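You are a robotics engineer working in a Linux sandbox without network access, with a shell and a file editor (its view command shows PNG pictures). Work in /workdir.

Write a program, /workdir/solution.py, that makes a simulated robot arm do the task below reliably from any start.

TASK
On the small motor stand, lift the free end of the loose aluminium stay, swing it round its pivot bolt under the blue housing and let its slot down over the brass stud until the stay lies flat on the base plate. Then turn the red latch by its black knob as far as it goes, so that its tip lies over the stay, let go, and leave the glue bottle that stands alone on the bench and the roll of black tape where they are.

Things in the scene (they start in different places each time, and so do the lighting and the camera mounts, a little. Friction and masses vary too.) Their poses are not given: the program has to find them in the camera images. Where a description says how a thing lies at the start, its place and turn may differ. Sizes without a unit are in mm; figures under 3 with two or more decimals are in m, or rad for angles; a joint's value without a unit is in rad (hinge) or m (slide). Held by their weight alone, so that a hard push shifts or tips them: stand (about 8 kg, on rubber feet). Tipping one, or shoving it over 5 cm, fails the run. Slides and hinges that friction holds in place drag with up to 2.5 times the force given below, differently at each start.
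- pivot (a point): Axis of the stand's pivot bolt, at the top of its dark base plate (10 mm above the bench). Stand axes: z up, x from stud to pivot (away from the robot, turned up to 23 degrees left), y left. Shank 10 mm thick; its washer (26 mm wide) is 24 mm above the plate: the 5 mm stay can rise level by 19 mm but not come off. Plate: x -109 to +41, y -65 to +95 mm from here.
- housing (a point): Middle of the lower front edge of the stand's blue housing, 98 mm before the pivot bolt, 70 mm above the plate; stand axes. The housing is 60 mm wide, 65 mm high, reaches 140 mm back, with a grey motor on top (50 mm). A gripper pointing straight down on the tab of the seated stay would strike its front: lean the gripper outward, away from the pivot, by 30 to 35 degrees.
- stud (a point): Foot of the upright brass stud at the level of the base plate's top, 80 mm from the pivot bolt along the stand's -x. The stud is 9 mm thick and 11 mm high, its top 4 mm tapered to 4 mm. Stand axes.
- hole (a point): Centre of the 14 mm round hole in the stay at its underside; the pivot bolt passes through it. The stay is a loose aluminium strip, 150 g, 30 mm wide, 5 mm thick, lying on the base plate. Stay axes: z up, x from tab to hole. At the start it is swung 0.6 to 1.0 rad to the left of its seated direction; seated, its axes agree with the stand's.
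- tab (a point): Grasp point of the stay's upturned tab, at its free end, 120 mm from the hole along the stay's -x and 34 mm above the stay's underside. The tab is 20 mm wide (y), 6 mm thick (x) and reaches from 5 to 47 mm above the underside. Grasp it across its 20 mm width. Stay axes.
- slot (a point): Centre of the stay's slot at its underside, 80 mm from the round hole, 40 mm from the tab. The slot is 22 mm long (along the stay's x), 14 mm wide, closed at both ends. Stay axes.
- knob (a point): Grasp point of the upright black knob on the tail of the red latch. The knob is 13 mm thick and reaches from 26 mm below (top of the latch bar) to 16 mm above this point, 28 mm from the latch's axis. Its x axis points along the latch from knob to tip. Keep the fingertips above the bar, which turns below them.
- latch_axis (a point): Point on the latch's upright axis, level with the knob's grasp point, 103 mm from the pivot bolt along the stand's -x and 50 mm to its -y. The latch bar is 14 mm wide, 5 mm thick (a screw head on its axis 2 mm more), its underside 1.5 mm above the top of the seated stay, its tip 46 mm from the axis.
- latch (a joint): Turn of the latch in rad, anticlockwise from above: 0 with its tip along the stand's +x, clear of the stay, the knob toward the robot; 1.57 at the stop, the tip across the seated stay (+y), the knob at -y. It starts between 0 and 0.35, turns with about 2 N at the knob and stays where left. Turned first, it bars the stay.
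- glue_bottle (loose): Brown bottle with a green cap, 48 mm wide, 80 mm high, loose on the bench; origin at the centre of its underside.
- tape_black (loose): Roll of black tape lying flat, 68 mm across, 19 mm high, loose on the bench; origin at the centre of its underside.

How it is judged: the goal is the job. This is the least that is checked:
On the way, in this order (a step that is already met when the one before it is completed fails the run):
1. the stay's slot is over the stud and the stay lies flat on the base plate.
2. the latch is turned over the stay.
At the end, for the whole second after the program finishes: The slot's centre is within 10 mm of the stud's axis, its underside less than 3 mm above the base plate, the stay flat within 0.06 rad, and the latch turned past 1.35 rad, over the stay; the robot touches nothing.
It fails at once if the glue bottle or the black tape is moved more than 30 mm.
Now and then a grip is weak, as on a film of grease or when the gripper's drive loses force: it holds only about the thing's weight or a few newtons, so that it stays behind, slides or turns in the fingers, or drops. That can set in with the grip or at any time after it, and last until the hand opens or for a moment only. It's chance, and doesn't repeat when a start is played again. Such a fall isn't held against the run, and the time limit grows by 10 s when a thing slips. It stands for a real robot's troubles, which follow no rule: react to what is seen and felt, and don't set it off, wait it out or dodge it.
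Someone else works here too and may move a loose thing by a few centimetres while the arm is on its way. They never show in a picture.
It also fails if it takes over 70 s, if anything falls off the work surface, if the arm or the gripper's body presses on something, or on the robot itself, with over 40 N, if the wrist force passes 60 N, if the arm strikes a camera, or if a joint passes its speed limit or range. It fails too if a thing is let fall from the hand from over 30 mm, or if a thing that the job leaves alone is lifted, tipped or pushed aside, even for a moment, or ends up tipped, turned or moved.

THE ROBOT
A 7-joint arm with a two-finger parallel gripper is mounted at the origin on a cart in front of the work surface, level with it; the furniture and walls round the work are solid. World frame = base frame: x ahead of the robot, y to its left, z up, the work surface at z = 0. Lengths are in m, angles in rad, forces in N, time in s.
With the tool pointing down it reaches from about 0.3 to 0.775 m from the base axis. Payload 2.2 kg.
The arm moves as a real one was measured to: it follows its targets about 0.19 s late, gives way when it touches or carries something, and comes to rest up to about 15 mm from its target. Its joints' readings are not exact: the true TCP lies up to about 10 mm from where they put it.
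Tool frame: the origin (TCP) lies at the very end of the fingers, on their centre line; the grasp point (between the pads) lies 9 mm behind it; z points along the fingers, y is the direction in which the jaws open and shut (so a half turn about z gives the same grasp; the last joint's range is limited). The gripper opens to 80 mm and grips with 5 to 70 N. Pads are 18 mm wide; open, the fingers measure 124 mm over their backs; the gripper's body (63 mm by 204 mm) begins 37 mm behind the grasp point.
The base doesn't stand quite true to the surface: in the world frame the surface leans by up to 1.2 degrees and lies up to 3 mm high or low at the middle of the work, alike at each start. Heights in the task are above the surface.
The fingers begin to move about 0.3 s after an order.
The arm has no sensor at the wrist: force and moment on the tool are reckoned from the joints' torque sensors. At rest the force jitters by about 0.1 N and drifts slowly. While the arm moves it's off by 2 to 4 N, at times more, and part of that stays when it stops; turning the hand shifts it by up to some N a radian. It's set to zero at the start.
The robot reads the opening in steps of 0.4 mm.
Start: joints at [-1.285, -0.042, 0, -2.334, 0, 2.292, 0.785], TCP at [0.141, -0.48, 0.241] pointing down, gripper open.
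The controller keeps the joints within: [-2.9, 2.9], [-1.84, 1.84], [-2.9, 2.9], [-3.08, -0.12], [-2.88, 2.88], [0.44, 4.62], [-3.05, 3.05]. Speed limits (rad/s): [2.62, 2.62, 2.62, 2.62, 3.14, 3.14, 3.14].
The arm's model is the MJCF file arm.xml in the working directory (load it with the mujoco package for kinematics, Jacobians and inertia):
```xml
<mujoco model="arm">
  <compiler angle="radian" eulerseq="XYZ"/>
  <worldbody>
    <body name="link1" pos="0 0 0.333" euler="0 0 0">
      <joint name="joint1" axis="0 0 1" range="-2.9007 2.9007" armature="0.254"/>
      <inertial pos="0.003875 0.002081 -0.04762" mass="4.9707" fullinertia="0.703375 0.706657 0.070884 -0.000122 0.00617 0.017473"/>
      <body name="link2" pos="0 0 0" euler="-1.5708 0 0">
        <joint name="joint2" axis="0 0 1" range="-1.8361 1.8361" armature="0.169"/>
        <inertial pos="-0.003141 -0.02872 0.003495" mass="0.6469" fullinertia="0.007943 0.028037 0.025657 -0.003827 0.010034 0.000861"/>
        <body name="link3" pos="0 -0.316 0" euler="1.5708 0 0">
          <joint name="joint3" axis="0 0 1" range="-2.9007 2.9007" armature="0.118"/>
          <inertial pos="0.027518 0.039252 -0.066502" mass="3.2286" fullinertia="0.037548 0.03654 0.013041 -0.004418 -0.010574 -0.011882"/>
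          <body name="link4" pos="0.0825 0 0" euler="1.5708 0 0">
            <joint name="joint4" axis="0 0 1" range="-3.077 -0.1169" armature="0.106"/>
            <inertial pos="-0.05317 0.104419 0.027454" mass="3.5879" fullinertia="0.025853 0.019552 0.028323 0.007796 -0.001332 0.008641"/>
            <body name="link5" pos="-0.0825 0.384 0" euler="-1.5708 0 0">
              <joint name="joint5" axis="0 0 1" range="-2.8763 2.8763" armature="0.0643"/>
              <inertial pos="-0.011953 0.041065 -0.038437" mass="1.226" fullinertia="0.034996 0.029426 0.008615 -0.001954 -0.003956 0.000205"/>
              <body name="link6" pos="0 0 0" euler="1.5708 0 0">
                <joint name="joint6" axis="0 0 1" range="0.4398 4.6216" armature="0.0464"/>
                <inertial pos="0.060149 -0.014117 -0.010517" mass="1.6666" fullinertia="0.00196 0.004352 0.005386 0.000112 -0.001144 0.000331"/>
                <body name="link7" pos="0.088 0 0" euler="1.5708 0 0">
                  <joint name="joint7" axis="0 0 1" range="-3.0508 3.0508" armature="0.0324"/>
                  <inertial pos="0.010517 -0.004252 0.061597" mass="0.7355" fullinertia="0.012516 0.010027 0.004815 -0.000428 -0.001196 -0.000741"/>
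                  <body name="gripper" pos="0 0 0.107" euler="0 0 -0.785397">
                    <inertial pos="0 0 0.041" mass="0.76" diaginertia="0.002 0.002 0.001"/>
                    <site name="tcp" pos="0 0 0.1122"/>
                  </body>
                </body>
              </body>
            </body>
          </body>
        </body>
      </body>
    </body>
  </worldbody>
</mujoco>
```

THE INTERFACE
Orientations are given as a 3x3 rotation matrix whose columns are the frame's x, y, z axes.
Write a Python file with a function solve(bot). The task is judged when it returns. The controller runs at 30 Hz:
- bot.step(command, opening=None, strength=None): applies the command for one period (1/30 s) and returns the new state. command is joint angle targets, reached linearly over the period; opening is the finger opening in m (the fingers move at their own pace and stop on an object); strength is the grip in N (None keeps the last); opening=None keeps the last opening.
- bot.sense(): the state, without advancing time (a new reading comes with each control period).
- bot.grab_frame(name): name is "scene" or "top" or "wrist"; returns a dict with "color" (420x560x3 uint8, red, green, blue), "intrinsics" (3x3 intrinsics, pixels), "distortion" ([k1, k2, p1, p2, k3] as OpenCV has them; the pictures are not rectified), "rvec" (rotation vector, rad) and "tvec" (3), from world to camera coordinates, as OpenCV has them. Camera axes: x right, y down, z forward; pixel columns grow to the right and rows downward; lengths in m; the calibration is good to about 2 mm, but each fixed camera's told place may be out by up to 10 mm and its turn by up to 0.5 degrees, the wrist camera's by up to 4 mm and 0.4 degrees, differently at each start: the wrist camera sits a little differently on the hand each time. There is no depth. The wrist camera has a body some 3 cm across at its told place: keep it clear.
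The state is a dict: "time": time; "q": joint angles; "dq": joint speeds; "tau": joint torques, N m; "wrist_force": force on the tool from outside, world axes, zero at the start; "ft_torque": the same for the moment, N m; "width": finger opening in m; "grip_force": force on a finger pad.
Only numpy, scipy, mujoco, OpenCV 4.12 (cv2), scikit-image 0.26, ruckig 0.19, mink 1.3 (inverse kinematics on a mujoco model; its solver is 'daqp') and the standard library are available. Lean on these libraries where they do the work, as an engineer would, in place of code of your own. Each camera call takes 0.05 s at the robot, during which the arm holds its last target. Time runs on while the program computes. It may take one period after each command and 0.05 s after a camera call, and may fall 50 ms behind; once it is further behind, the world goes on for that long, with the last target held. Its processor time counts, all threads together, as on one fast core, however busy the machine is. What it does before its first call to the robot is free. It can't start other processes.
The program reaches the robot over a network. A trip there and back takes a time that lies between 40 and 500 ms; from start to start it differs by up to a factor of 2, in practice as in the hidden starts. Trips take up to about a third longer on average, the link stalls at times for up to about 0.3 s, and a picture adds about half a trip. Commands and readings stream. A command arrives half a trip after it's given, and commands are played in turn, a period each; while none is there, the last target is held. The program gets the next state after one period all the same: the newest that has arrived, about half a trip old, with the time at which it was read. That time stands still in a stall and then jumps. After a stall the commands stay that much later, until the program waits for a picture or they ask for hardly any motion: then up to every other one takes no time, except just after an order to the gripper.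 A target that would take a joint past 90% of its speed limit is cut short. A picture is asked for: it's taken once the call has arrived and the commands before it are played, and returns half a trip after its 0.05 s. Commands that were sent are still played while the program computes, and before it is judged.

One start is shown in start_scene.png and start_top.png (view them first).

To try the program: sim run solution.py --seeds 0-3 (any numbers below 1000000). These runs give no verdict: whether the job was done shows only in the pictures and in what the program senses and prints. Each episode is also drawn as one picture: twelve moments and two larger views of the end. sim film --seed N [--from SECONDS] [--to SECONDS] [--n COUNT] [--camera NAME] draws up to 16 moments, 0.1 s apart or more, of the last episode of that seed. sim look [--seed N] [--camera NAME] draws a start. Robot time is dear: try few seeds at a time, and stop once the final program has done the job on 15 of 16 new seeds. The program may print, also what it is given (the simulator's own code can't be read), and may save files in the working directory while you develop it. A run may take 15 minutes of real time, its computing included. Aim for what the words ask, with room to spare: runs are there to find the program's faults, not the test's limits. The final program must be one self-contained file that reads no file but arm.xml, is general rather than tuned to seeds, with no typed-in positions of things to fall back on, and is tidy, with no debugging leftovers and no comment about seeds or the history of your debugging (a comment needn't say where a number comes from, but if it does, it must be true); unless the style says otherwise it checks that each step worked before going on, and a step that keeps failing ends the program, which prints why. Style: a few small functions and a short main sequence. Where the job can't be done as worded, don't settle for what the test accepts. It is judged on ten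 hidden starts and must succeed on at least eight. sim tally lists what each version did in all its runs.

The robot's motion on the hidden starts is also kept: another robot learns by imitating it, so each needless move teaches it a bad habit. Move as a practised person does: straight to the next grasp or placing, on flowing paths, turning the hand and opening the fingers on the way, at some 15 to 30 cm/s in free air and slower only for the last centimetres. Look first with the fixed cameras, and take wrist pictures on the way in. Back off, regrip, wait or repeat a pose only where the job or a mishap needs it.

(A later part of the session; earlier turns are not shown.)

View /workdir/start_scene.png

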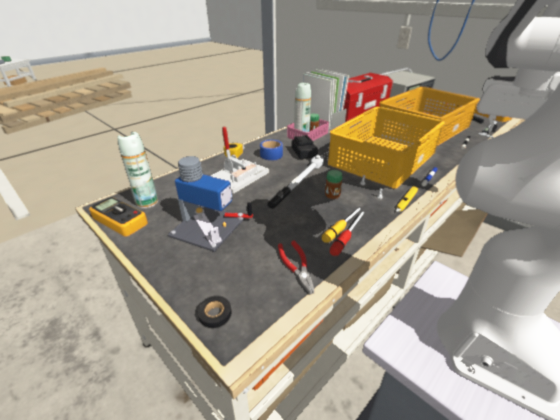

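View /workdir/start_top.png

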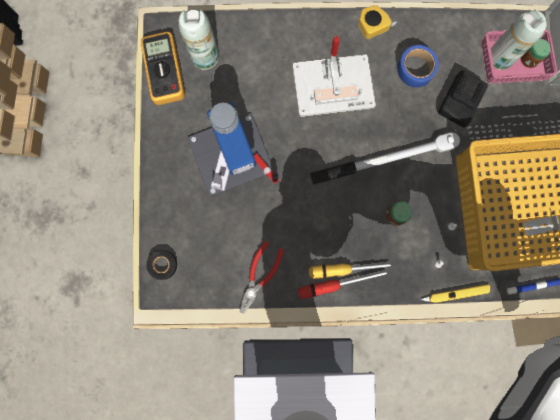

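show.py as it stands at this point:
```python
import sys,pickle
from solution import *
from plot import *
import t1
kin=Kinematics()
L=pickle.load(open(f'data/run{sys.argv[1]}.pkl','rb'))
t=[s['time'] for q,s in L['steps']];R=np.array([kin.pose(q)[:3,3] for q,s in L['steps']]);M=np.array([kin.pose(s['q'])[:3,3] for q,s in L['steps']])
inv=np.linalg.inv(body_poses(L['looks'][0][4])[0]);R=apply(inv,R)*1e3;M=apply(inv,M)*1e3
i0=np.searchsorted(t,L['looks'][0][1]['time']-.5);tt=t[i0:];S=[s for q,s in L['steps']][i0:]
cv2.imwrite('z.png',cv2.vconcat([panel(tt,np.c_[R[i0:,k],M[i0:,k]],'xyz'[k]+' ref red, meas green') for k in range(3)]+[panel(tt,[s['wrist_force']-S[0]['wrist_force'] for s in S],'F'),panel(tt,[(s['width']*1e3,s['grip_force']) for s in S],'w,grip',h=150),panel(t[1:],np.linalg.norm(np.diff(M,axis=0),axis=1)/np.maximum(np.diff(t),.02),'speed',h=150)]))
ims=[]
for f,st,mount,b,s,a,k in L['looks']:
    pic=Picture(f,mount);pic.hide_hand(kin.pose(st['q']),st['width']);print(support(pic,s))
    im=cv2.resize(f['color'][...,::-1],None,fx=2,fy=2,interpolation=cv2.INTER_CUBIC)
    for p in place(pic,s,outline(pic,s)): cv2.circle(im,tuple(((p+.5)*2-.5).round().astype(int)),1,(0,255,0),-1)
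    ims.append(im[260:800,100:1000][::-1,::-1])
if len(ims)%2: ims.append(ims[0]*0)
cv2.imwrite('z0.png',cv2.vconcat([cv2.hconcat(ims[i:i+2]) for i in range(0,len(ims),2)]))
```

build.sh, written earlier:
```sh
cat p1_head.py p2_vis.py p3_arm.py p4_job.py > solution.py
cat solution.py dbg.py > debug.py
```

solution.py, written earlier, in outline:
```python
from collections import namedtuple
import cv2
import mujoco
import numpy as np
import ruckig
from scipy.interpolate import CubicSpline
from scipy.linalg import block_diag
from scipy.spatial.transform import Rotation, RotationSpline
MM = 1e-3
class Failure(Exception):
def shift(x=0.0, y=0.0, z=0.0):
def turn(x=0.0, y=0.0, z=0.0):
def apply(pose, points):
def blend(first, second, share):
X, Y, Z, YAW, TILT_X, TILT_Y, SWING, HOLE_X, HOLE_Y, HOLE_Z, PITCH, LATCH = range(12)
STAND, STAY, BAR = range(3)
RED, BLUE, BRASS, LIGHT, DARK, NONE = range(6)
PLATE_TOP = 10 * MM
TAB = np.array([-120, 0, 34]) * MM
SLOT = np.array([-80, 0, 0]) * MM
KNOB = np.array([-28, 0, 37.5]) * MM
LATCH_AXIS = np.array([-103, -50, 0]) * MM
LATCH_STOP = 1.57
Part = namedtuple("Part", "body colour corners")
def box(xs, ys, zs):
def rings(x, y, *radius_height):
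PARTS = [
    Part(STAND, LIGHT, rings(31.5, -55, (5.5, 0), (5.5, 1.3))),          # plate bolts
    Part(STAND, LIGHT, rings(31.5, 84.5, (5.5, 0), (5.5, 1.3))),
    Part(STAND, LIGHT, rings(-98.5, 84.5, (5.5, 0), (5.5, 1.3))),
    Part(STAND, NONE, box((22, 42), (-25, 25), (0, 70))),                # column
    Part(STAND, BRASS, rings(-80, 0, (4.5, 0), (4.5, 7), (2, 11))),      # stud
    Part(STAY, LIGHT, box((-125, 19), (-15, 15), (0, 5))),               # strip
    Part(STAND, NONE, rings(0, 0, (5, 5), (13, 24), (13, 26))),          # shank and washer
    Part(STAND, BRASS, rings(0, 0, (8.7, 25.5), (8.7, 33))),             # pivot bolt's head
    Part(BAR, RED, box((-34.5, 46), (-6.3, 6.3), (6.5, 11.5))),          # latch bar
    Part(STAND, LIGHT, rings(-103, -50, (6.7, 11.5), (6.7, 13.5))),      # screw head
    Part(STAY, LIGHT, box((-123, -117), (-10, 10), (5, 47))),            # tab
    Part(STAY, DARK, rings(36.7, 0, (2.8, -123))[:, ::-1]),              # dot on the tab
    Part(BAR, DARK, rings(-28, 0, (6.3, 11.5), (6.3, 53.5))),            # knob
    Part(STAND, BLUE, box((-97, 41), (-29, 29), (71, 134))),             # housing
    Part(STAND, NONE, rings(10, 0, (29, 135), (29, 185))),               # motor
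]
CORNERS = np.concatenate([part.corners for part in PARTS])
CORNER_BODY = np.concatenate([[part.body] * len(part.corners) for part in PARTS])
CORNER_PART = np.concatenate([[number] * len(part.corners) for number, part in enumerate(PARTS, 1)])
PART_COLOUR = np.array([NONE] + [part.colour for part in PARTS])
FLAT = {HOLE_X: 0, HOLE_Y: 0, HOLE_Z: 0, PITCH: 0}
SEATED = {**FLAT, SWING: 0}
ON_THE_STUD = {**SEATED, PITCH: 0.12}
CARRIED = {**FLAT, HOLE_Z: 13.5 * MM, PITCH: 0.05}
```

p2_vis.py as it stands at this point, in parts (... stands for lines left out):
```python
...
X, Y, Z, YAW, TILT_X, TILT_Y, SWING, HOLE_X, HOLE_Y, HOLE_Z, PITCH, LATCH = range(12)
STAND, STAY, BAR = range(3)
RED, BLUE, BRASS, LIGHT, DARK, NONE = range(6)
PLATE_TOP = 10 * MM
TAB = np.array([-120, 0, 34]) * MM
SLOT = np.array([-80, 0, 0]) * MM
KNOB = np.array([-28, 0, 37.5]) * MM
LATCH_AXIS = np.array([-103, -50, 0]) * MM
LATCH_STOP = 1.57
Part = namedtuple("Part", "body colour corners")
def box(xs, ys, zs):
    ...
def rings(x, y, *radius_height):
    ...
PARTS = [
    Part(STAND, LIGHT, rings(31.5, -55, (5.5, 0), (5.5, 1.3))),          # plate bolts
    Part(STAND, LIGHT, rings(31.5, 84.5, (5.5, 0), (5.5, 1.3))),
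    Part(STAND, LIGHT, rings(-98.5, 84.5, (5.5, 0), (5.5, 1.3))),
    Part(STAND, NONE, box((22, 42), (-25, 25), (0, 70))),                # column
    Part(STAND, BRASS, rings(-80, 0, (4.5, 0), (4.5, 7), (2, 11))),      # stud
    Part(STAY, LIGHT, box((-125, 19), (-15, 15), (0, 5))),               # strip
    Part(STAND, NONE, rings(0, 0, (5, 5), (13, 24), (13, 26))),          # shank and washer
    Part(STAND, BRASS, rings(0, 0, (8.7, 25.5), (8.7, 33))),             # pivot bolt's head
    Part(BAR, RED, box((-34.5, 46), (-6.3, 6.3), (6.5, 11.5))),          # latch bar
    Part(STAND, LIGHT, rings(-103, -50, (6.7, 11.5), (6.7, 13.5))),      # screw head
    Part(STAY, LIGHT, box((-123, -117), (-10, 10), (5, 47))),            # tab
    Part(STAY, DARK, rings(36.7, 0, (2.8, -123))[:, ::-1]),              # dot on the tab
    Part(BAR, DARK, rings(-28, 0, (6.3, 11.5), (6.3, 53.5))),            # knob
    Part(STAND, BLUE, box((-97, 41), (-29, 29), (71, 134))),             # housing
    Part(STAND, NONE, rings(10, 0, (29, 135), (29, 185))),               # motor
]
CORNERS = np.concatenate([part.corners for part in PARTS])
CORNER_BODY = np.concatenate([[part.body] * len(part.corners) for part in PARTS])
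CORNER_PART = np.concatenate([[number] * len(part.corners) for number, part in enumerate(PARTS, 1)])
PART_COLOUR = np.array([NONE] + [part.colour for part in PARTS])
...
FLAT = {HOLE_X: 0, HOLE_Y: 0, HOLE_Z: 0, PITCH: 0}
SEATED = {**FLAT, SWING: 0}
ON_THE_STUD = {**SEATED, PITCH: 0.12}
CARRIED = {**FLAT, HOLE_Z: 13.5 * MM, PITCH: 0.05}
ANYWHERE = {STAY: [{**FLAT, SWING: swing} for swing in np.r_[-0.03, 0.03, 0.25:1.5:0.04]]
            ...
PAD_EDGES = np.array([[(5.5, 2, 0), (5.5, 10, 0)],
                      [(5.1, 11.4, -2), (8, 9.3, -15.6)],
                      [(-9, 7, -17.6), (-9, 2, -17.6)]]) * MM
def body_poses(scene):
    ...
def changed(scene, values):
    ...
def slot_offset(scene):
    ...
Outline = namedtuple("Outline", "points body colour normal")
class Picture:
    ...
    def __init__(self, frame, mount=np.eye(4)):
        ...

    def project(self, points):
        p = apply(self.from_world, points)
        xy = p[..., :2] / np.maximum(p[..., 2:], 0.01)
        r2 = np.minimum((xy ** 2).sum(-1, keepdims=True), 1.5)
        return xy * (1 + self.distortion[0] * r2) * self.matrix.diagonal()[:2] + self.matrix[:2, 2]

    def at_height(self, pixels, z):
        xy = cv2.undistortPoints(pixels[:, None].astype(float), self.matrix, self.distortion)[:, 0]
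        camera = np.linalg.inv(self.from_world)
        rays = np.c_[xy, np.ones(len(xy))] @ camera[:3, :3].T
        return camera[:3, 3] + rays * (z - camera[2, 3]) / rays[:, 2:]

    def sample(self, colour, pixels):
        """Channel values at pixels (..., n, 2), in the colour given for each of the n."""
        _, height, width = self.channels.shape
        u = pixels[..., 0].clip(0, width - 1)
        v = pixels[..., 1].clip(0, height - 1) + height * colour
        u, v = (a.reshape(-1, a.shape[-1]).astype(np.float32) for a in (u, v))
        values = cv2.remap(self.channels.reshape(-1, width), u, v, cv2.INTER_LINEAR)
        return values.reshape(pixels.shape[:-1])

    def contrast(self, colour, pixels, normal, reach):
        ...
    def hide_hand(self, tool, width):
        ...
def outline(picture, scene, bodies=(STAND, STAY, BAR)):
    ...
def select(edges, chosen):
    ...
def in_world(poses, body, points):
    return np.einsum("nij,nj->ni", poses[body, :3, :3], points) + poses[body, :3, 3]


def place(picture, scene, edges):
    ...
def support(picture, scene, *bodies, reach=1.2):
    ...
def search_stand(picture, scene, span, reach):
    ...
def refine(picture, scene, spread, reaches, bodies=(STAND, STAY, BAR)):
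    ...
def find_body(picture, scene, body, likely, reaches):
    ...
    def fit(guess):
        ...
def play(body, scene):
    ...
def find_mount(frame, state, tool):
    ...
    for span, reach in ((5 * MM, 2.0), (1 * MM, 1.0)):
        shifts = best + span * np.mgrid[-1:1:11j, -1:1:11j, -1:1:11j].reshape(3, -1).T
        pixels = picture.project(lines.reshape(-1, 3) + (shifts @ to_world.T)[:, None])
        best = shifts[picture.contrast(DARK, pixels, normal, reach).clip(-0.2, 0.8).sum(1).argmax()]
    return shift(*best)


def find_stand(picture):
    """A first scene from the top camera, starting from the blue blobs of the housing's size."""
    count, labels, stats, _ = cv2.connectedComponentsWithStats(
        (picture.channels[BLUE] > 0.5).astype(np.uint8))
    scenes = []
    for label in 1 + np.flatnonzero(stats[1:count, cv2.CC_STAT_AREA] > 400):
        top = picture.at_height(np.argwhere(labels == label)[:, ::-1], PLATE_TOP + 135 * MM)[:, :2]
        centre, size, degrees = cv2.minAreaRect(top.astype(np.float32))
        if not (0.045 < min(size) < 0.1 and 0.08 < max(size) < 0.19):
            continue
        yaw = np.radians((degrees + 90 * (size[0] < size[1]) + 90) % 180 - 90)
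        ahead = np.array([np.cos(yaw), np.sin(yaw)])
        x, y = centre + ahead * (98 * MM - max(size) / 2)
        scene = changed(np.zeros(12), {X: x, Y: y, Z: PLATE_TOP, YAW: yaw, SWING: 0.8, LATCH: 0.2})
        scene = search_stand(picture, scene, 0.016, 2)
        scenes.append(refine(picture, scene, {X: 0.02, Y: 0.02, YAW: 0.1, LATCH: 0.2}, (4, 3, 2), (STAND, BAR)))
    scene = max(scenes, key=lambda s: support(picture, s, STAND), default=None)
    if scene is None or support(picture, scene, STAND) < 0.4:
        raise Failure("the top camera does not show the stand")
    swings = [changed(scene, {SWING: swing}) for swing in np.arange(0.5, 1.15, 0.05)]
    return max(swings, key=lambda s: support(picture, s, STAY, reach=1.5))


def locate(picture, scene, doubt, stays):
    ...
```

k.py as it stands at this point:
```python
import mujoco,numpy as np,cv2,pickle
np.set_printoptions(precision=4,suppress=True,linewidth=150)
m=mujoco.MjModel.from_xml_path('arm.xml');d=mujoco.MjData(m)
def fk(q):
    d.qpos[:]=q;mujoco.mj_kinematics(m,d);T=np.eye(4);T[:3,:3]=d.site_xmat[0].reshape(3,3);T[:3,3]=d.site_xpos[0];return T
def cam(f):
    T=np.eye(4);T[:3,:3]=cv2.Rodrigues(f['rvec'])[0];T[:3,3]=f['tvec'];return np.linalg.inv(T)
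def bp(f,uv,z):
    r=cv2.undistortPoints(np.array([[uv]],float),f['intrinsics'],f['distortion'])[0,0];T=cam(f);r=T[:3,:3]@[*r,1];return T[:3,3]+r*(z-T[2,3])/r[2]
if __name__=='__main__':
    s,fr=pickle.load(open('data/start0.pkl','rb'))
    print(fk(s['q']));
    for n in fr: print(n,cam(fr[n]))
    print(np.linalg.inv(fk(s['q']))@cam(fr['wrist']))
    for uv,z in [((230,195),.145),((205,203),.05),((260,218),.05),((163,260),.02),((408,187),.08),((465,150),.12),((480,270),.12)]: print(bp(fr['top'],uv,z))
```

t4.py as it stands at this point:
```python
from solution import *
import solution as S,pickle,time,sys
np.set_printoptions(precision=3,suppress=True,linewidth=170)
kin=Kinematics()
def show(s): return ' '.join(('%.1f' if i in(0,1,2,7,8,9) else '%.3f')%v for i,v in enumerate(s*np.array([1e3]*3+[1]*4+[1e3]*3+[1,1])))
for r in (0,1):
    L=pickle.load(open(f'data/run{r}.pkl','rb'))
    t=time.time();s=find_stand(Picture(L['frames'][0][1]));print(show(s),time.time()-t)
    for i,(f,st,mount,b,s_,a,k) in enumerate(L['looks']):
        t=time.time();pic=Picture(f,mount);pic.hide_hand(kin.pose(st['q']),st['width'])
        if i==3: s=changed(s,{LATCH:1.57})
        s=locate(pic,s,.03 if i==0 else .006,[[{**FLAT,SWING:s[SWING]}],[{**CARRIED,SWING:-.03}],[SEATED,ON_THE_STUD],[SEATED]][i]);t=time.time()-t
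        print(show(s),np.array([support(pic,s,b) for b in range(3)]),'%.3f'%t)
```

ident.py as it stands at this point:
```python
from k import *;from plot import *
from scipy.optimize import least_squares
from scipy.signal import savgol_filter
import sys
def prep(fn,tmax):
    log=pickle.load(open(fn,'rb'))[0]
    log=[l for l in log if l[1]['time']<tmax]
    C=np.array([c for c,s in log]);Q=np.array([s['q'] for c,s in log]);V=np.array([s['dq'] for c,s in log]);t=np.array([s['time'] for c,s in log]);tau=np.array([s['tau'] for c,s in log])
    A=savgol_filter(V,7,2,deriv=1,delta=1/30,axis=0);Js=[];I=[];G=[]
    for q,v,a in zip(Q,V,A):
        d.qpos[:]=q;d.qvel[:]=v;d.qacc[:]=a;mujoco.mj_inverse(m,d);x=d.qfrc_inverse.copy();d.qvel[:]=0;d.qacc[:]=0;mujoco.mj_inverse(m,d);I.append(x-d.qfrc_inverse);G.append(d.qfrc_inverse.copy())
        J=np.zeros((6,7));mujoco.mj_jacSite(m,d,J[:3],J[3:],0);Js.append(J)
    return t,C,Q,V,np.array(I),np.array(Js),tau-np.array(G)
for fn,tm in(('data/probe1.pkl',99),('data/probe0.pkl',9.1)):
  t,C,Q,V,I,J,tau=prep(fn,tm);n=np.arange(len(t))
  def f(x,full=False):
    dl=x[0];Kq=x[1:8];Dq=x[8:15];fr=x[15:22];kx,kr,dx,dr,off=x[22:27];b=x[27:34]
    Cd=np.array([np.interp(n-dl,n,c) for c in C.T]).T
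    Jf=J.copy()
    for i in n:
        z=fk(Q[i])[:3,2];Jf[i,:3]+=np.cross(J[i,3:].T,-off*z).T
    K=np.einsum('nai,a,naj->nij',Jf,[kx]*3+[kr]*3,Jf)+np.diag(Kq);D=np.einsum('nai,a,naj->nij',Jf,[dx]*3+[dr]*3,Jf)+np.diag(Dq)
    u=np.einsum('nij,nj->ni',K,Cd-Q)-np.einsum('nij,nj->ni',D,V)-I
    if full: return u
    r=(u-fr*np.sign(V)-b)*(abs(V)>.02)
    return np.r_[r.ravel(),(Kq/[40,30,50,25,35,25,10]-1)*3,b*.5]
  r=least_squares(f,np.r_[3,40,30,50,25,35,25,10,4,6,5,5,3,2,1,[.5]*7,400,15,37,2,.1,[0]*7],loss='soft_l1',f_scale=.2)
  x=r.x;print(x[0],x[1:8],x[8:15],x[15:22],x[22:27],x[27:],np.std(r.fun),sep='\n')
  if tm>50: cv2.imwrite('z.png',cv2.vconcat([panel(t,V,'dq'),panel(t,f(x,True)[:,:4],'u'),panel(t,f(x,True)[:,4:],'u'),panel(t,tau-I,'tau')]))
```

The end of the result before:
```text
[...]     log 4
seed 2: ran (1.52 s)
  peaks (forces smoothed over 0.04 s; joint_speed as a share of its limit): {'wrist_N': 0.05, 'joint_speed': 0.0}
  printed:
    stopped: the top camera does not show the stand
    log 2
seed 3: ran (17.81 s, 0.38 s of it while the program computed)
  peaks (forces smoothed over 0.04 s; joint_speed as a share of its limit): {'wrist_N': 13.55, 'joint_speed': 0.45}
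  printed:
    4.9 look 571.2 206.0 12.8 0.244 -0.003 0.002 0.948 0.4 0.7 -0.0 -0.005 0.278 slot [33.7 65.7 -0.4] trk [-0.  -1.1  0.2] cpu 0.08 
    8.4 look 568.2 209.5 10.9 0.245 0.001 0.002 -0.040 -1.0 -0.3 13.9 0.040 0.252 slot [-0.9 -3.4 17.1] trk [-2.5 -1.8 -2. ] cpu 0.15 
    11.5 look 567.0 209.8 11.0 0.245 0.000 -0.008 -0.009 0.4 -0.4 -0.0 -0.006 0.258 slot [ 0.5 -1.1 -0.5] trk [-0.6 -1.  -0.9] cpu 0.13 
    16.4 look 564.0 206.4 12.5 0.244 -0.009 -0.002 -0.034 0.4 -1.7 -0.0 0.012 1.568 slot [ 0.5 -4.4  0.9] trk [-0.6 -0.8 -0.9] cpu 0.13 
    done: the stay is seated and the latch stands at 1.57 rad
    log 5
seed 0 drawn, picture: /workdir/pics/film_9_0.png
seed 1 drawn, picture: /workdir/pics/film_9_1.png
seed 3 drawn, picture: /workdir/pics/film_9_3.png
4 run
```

```bash
cd /workdir; python show.py 4; cat > t6.py <<'E'
exec(open('t4.py').read().split('for r in')[0])
L=pickle.load(open('data/run2.pkl','rb'));f=L['frames'][0][1];pic=Picture(f)
m=(pic.channels[BLUE]>.5).astype('u1');n,l,st,_=cv2.connectedComponentsWithStats(m);print(st[st[:,4]>100])
cv2.imwrite('z1.png',cv2.resize(cv2.hconcat([f['color'][80:260,140:340,::-1],cv2.cvtColor((pic.channels[BLUE][80:260,140:340]*200).clip(0,255).astype('u1'),8),cv2.cvtColor(m[80:260,140:340]*255,8)]),None,fx=3,fy=3))
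E
python t6.py
```

View /workdir/z1.png

View /workdir/z.png

View /workdir/z0.png

```text
[[     0      0    560    420 234101]
 [   394     38     36     35    180]
 [   234    143     28     36    814]]
Traceback (most recent call last):
  File "/workdir/show.py", line 13, in <module>
    pic=Picture(f,mount);pic.hide_hand(kin.pose(st['q']),st['width']);print(support(pic,s))
                                                                            ~~~~~~~^^^^^^^
  File "/workdir/solution.py", line 233, in support
    edges = outline(picture, scene, bodies)
  File "/workdir/solution.py", line 201, in outline
    along = np.arange(0, reached[-1], max(1.5, reached[-1] / (150 * len(bodies))))
                         ~~~~~~~^^^^
IndexError: index -1 is out of bounds for axis 0 with size 0
```

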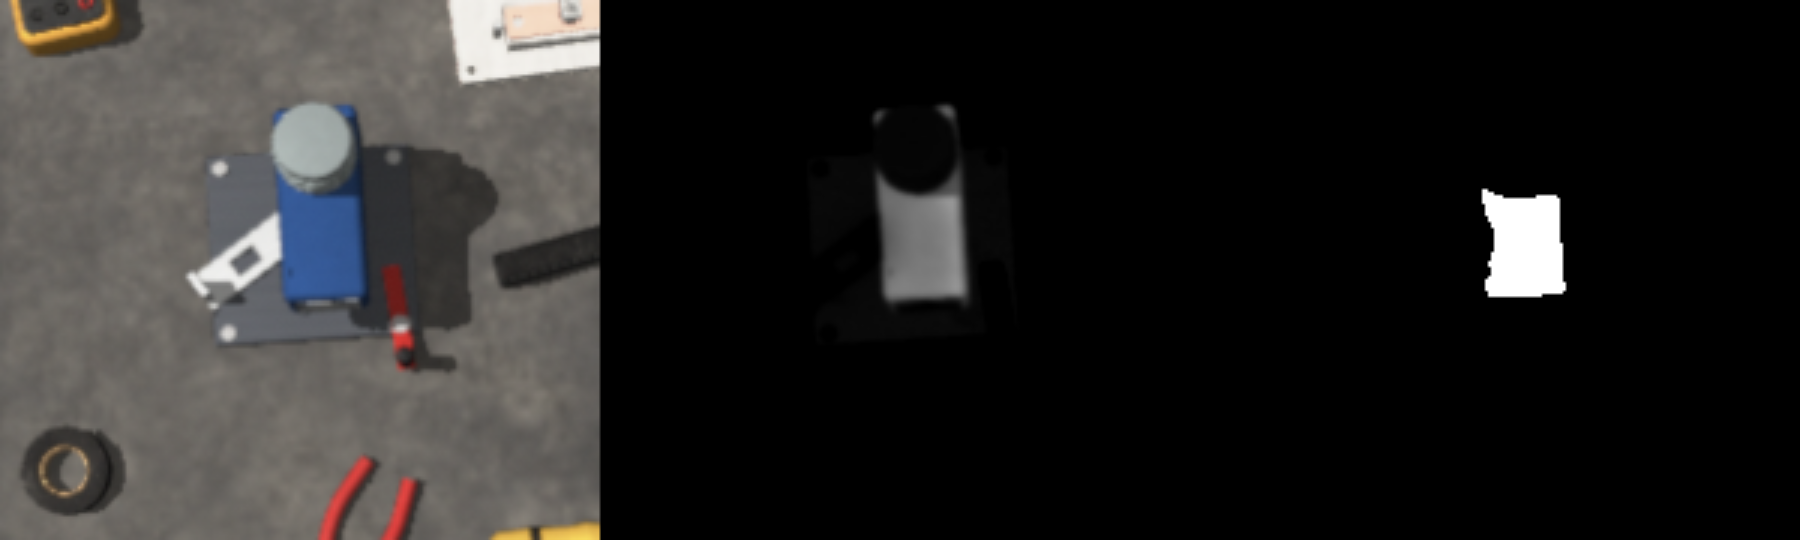

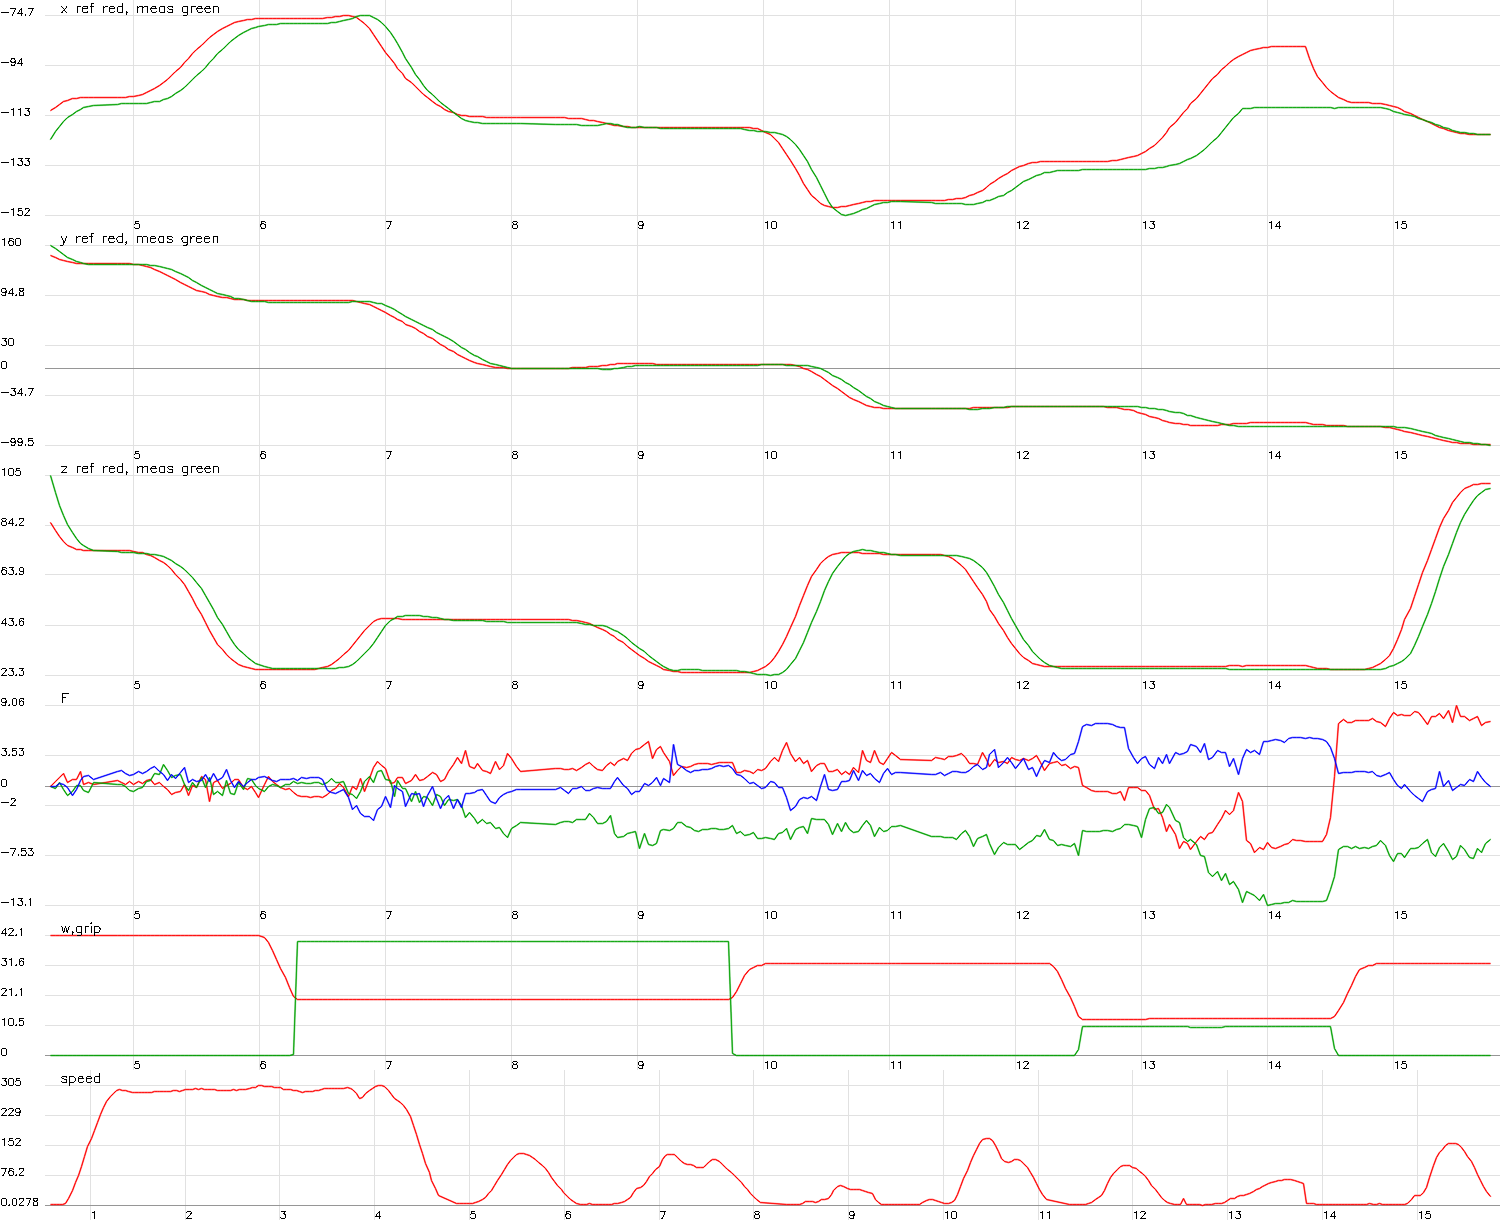

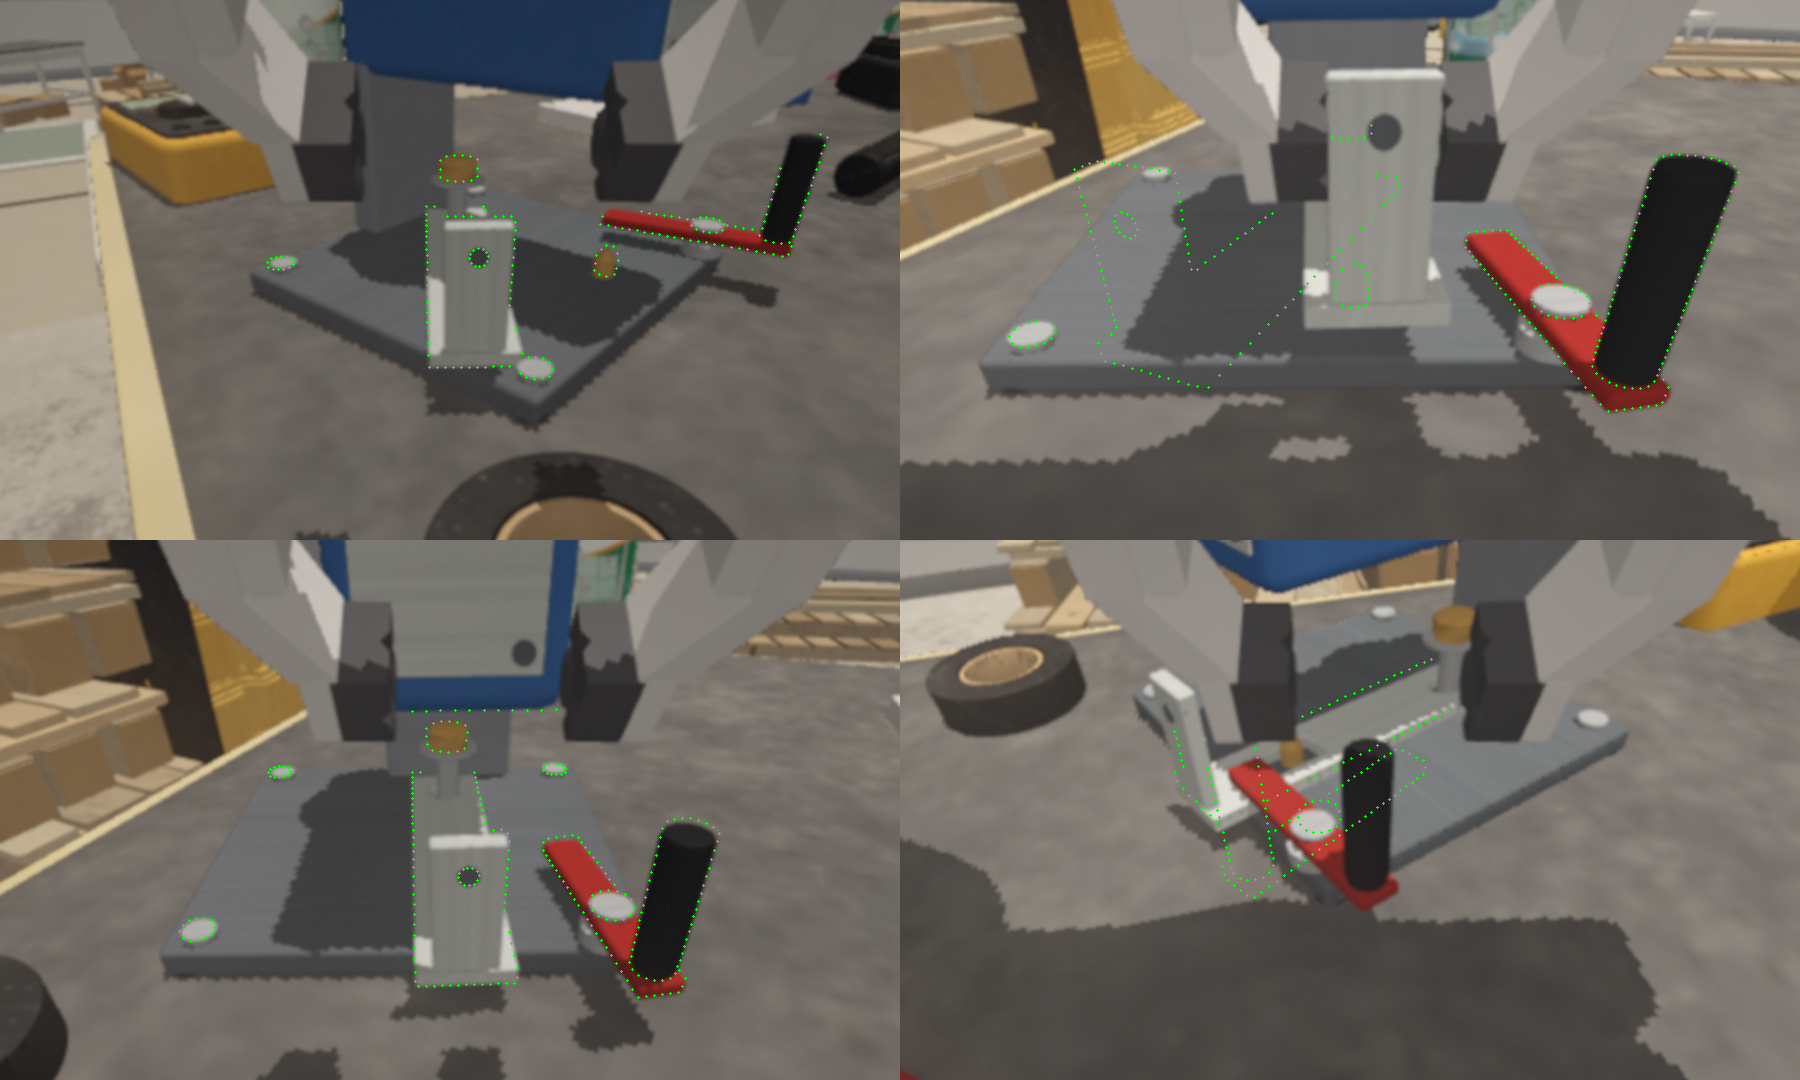

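```bash
cd /workdir; sed -i 's/print(support(pic,s))/print([round(float(support(pic,s,b)),2) for b in range(3)])/' show.py
for s in $(seq 100 139); do p=$(sim look --seed $s --camera top | awk '{print $2}'); mv $p data/top$s.png; done
python - <<'E'
s=open('p2_vis.py').read()
a=s.index('def find_stand');b=s.index('    scene = max(scenes, key=lambda s: support(picture, s, STAND)')
s=s[:a]+'''def find_stand(picture):
    """A first scene from the top camera, by trying the model at the large blue blobs."""
    blue = (picture.channels[BLUE] > 0.25).astype(np.uint8)
    _, _, stats, centres = cv2.connectedComponentsWithStats(cv2.erode(blue, np.ones((9, 9))))
    largest = 1 + np.argsort(-stats[1:, cv2.CC_STAT_AREA])[:2]
    scenes = []
    for centre in centres[largest]:
        top = picture.at_height(centre, PLATE_TOP + HOUSING_TOP[2])
        for yaw in (0.03, 0.2, 0.37):
            x, y, z = top - apply(turn(z=yaw), HOUSING_TOP)
            scene = changed(np.zeros(12), {X: x, Y: y, Z: z, YAW: yaw, SWING: 0.8, LATCH: 0.2})
            scene = search_stand(picture, scene, 25 * MM, 2)
            scenes.append(refine(picture, scene, {X: 0.02, Y: 0.02, YAW: 0.1, LATCH: 0.2}, (5, 3, 2), (STAND, BAR)))
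'''+s[b:]
s=s.replace('''    scene = max(scenes, key=lambda s: support(picture, s, STAND), default=None)
    if scene is None or support(picture, scene, STAND) < 0.4:''','''    scene = max(scenes, key=lambda s: support(picture, s, STAND, BAR), default=None)
    if scene is None or support(picture, scene, STAND, BAR) < 0.5:''')
a=s.index('    def at_height');b=s.index('    def sample')
s=s[:a]+'''    def at_height(self, pixel, z):
        """The point at height z that a pixel shows."""
        xy = cv2.undistortPoints(pixel[None, None], self.matrix, self.distortion).ravel()
        camera = np.linalg.inv(self.from_world)
        ray = camera[:3, :3] @ [*xy, 1]
        return camera[:3, 3] + ray * (z - camera[2, 3]) / ray[2]

'''+s[b:]
s=s.replace("TAB = np","HOUSING_TOP = np.array([-58, 0, 135]) * MM    # middle of what the motor leaves free\nTAB = np")
open('p2_vis.py','w').write(s)
E
sh build.sh; cat > t7.py <<'E'
exec(open('t4.py').read().split('for r in')[0])
f0=pickle.load(open('data/start0.pkl','rb'))[1]['top'];ims=[]
F=[{**f0,'color':cv2.imread(f'data/top{i}.png')[...,::-1].copy()} for i in range(100,140)]
F+=[pickle.load(open(f'data/run{r}.pkl','rb'))['frames'][0][1] for r in (2,5)]
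R=[]
for f in F:
    t=time.time();pic=Picture(f);s=find_stand(pic);R.append([*s[[X,Y,YAW,SWING,LATCH]],support(pic,s,0,2),support(pic,s,1),time.time()-t])
    im=cv2.resize(f['color'][...,::-1],None,fx=2,fy=2,interpolation=cv2.INTER_CUBIC)
    for p in place(pic,s,outline(pic,s))[::2]: im[int(p[1]*2+1),int(p[0]*2+1)]=(0,255,0)
    c=(pic.project(apply(body_poses(s)[0],np.array([-.04,0,.03])))*2).astype(int);ims.append(im[c[1]-110:c[1]+110,c[0]-110:c[0]+110])
R=np.array(R);print(R.min(0),R.max(0),R.mean(0),sep='\n')
cv2.imwrite('z.png',cv2.vconcat([cv2.hconcat(ims[i:i+7]) for i in range(0,42,7)]))
E
python t7.py
cat > ident2.py <<'E'
from solution import *
import pickle
from scipy.optimize import least_squares
from scipy.signal import savgol_filter
np.set_printoptions(precision=2,suppress=True,linewidth=170)
kin=Kinematics();D=[]
for r in (3,4,5):
    L=pickle.load(open(f'data/run{r}.pkl','rb'));log=L['cmd']
    C=np.array([c for c,s in log]);Q=np.array([s['q'] for c,s in log]);V=np.array([s['dq'] for c,s in log]);t=np.array([s['time'] for c,s in log]);w=np.array([s['grip_force'] for c,s in log])
    A=savgol_filter(V,5,2,deriv=1,delta=1/30,axis=0);I=np.array([kin.inertial_torque(q,a) for q,a in zip(Q,A)]);J=np.array([kin.jacobian(q) for q in Q]);Rz=np.array([kin.pose(q)[:3,:3] for q in Q])
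    bad=np.convolve(np.r_[0,abs(np.diff(t)-1/30)>.004]*1.,np.ones(3),'same')+np.convolve(w,np.ones(9),'same')
    D.append((C,Q,V,I,J,Rz,bad==0))
def f(x,useoff):
    Kq=x[:7];Dq=x[7:14];fr=x[14:21];kx,kr,dx,dr,off,W=x[21:27];b=x[27:34];com=x[34:37];out=[]
    for (C,Q,V,I,J,R,ok),dl in zip(D,x[37:]):
        n=np.arange(len(C));Cd=np.array([np.interp(n-dl,n,c) for c in C.T]).T
        at=lambda p:J[:,:3]+np.cross(J[:,3:].transpose(0,2,1),(R@p)[:,None]).transpose(0,2,1)
        Jf=np.concatenate([at(np.array([0,0,-off*useoff])),J[:,3:]],1)
        K=np.einsum('nai,a,naj->nij',Jf,[kx]*3+[kr]*3,Jf)+np.diag(Kq);Dm=np.einsum('nai,a,naj->nij',Jf,[dx]*3+[dr]*3,Jf)+np.diag(Dq)
        u=np.einsum('nij,nj->ni',K,Cd-Q)-np.einsum('nij,nj->ni',Dm,V)-I-W*at(com)[:,2]-b
        out.append(((u-fr*np.sign(V))*(abs(V)>.03))[ok].ravel())
    return np.r_[np.concatenate(out),(Kq/[40,30,50,25,35,25,10]-1)*3,b*3,com*10]
for uo in (0,1):
  r=least_squares(f,np.r_[37,29,42,24,24,21,10,5.4,5.7,5.5,5.8,2.7,2.4,1.3,FRICTION,370,12,38,1.8,.1,2,[0]*10,[4]*len(D)],loss='soft_l1',f_scale=.2,args=(uo,))
  x=r.x;print(x[:7],x[7:14],x[14:21],x[21:27],x[27:34],x[34:37],x[37:],np.std(r.fun),r.cost,sep='\n')
E
python ident2.py
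```

View /workdir/z.png

```text
[0.567 0.094 0.005 0.5   0.025 0.63  0.757 0.103]
[0.744 0.292 0.416 1.    0.348 0.97  0.983 0.259]
[0.664 0.168 0.207 0.785 0.173 0.864 0.908 0.164]
[33.14 29.08 20.78 10.18 11.96 18.18  7.23]
[5.01 6.13 2.16 2.77 1.51 2.29 1.1 ]
[0.8  0.73 0.57 0.5  0.38 0.62 0.25]
[245.43  11.97  29.15   1.94   0.1    2.21]
[ 0.28  0.05  0.15  0.07 -0.04  0.16  0.01]
[-0.07 -0.1  -0.02]
[4.06 3.31 4.81]
0.20940351944273564
35.50091847757936
[30.23 25.5  38.46 17.79 11.26 18.53  8.92]
[4.56 5.62 5.18 4.39 1.27 2.11 1.27]
[0.75 0.88 0.74 0.62 0.36 0.55 0.28]
[349.46  12.84  36.34   1.87   0.11   2.01]
[ 0.17 -0.09  0.09  0.07 -0.04  0.11  0.01]
[-0.05 -0.11  0.  ]
[4.56 3.81 5.3 ]
0.1813192941486491
24.96109130317867
```

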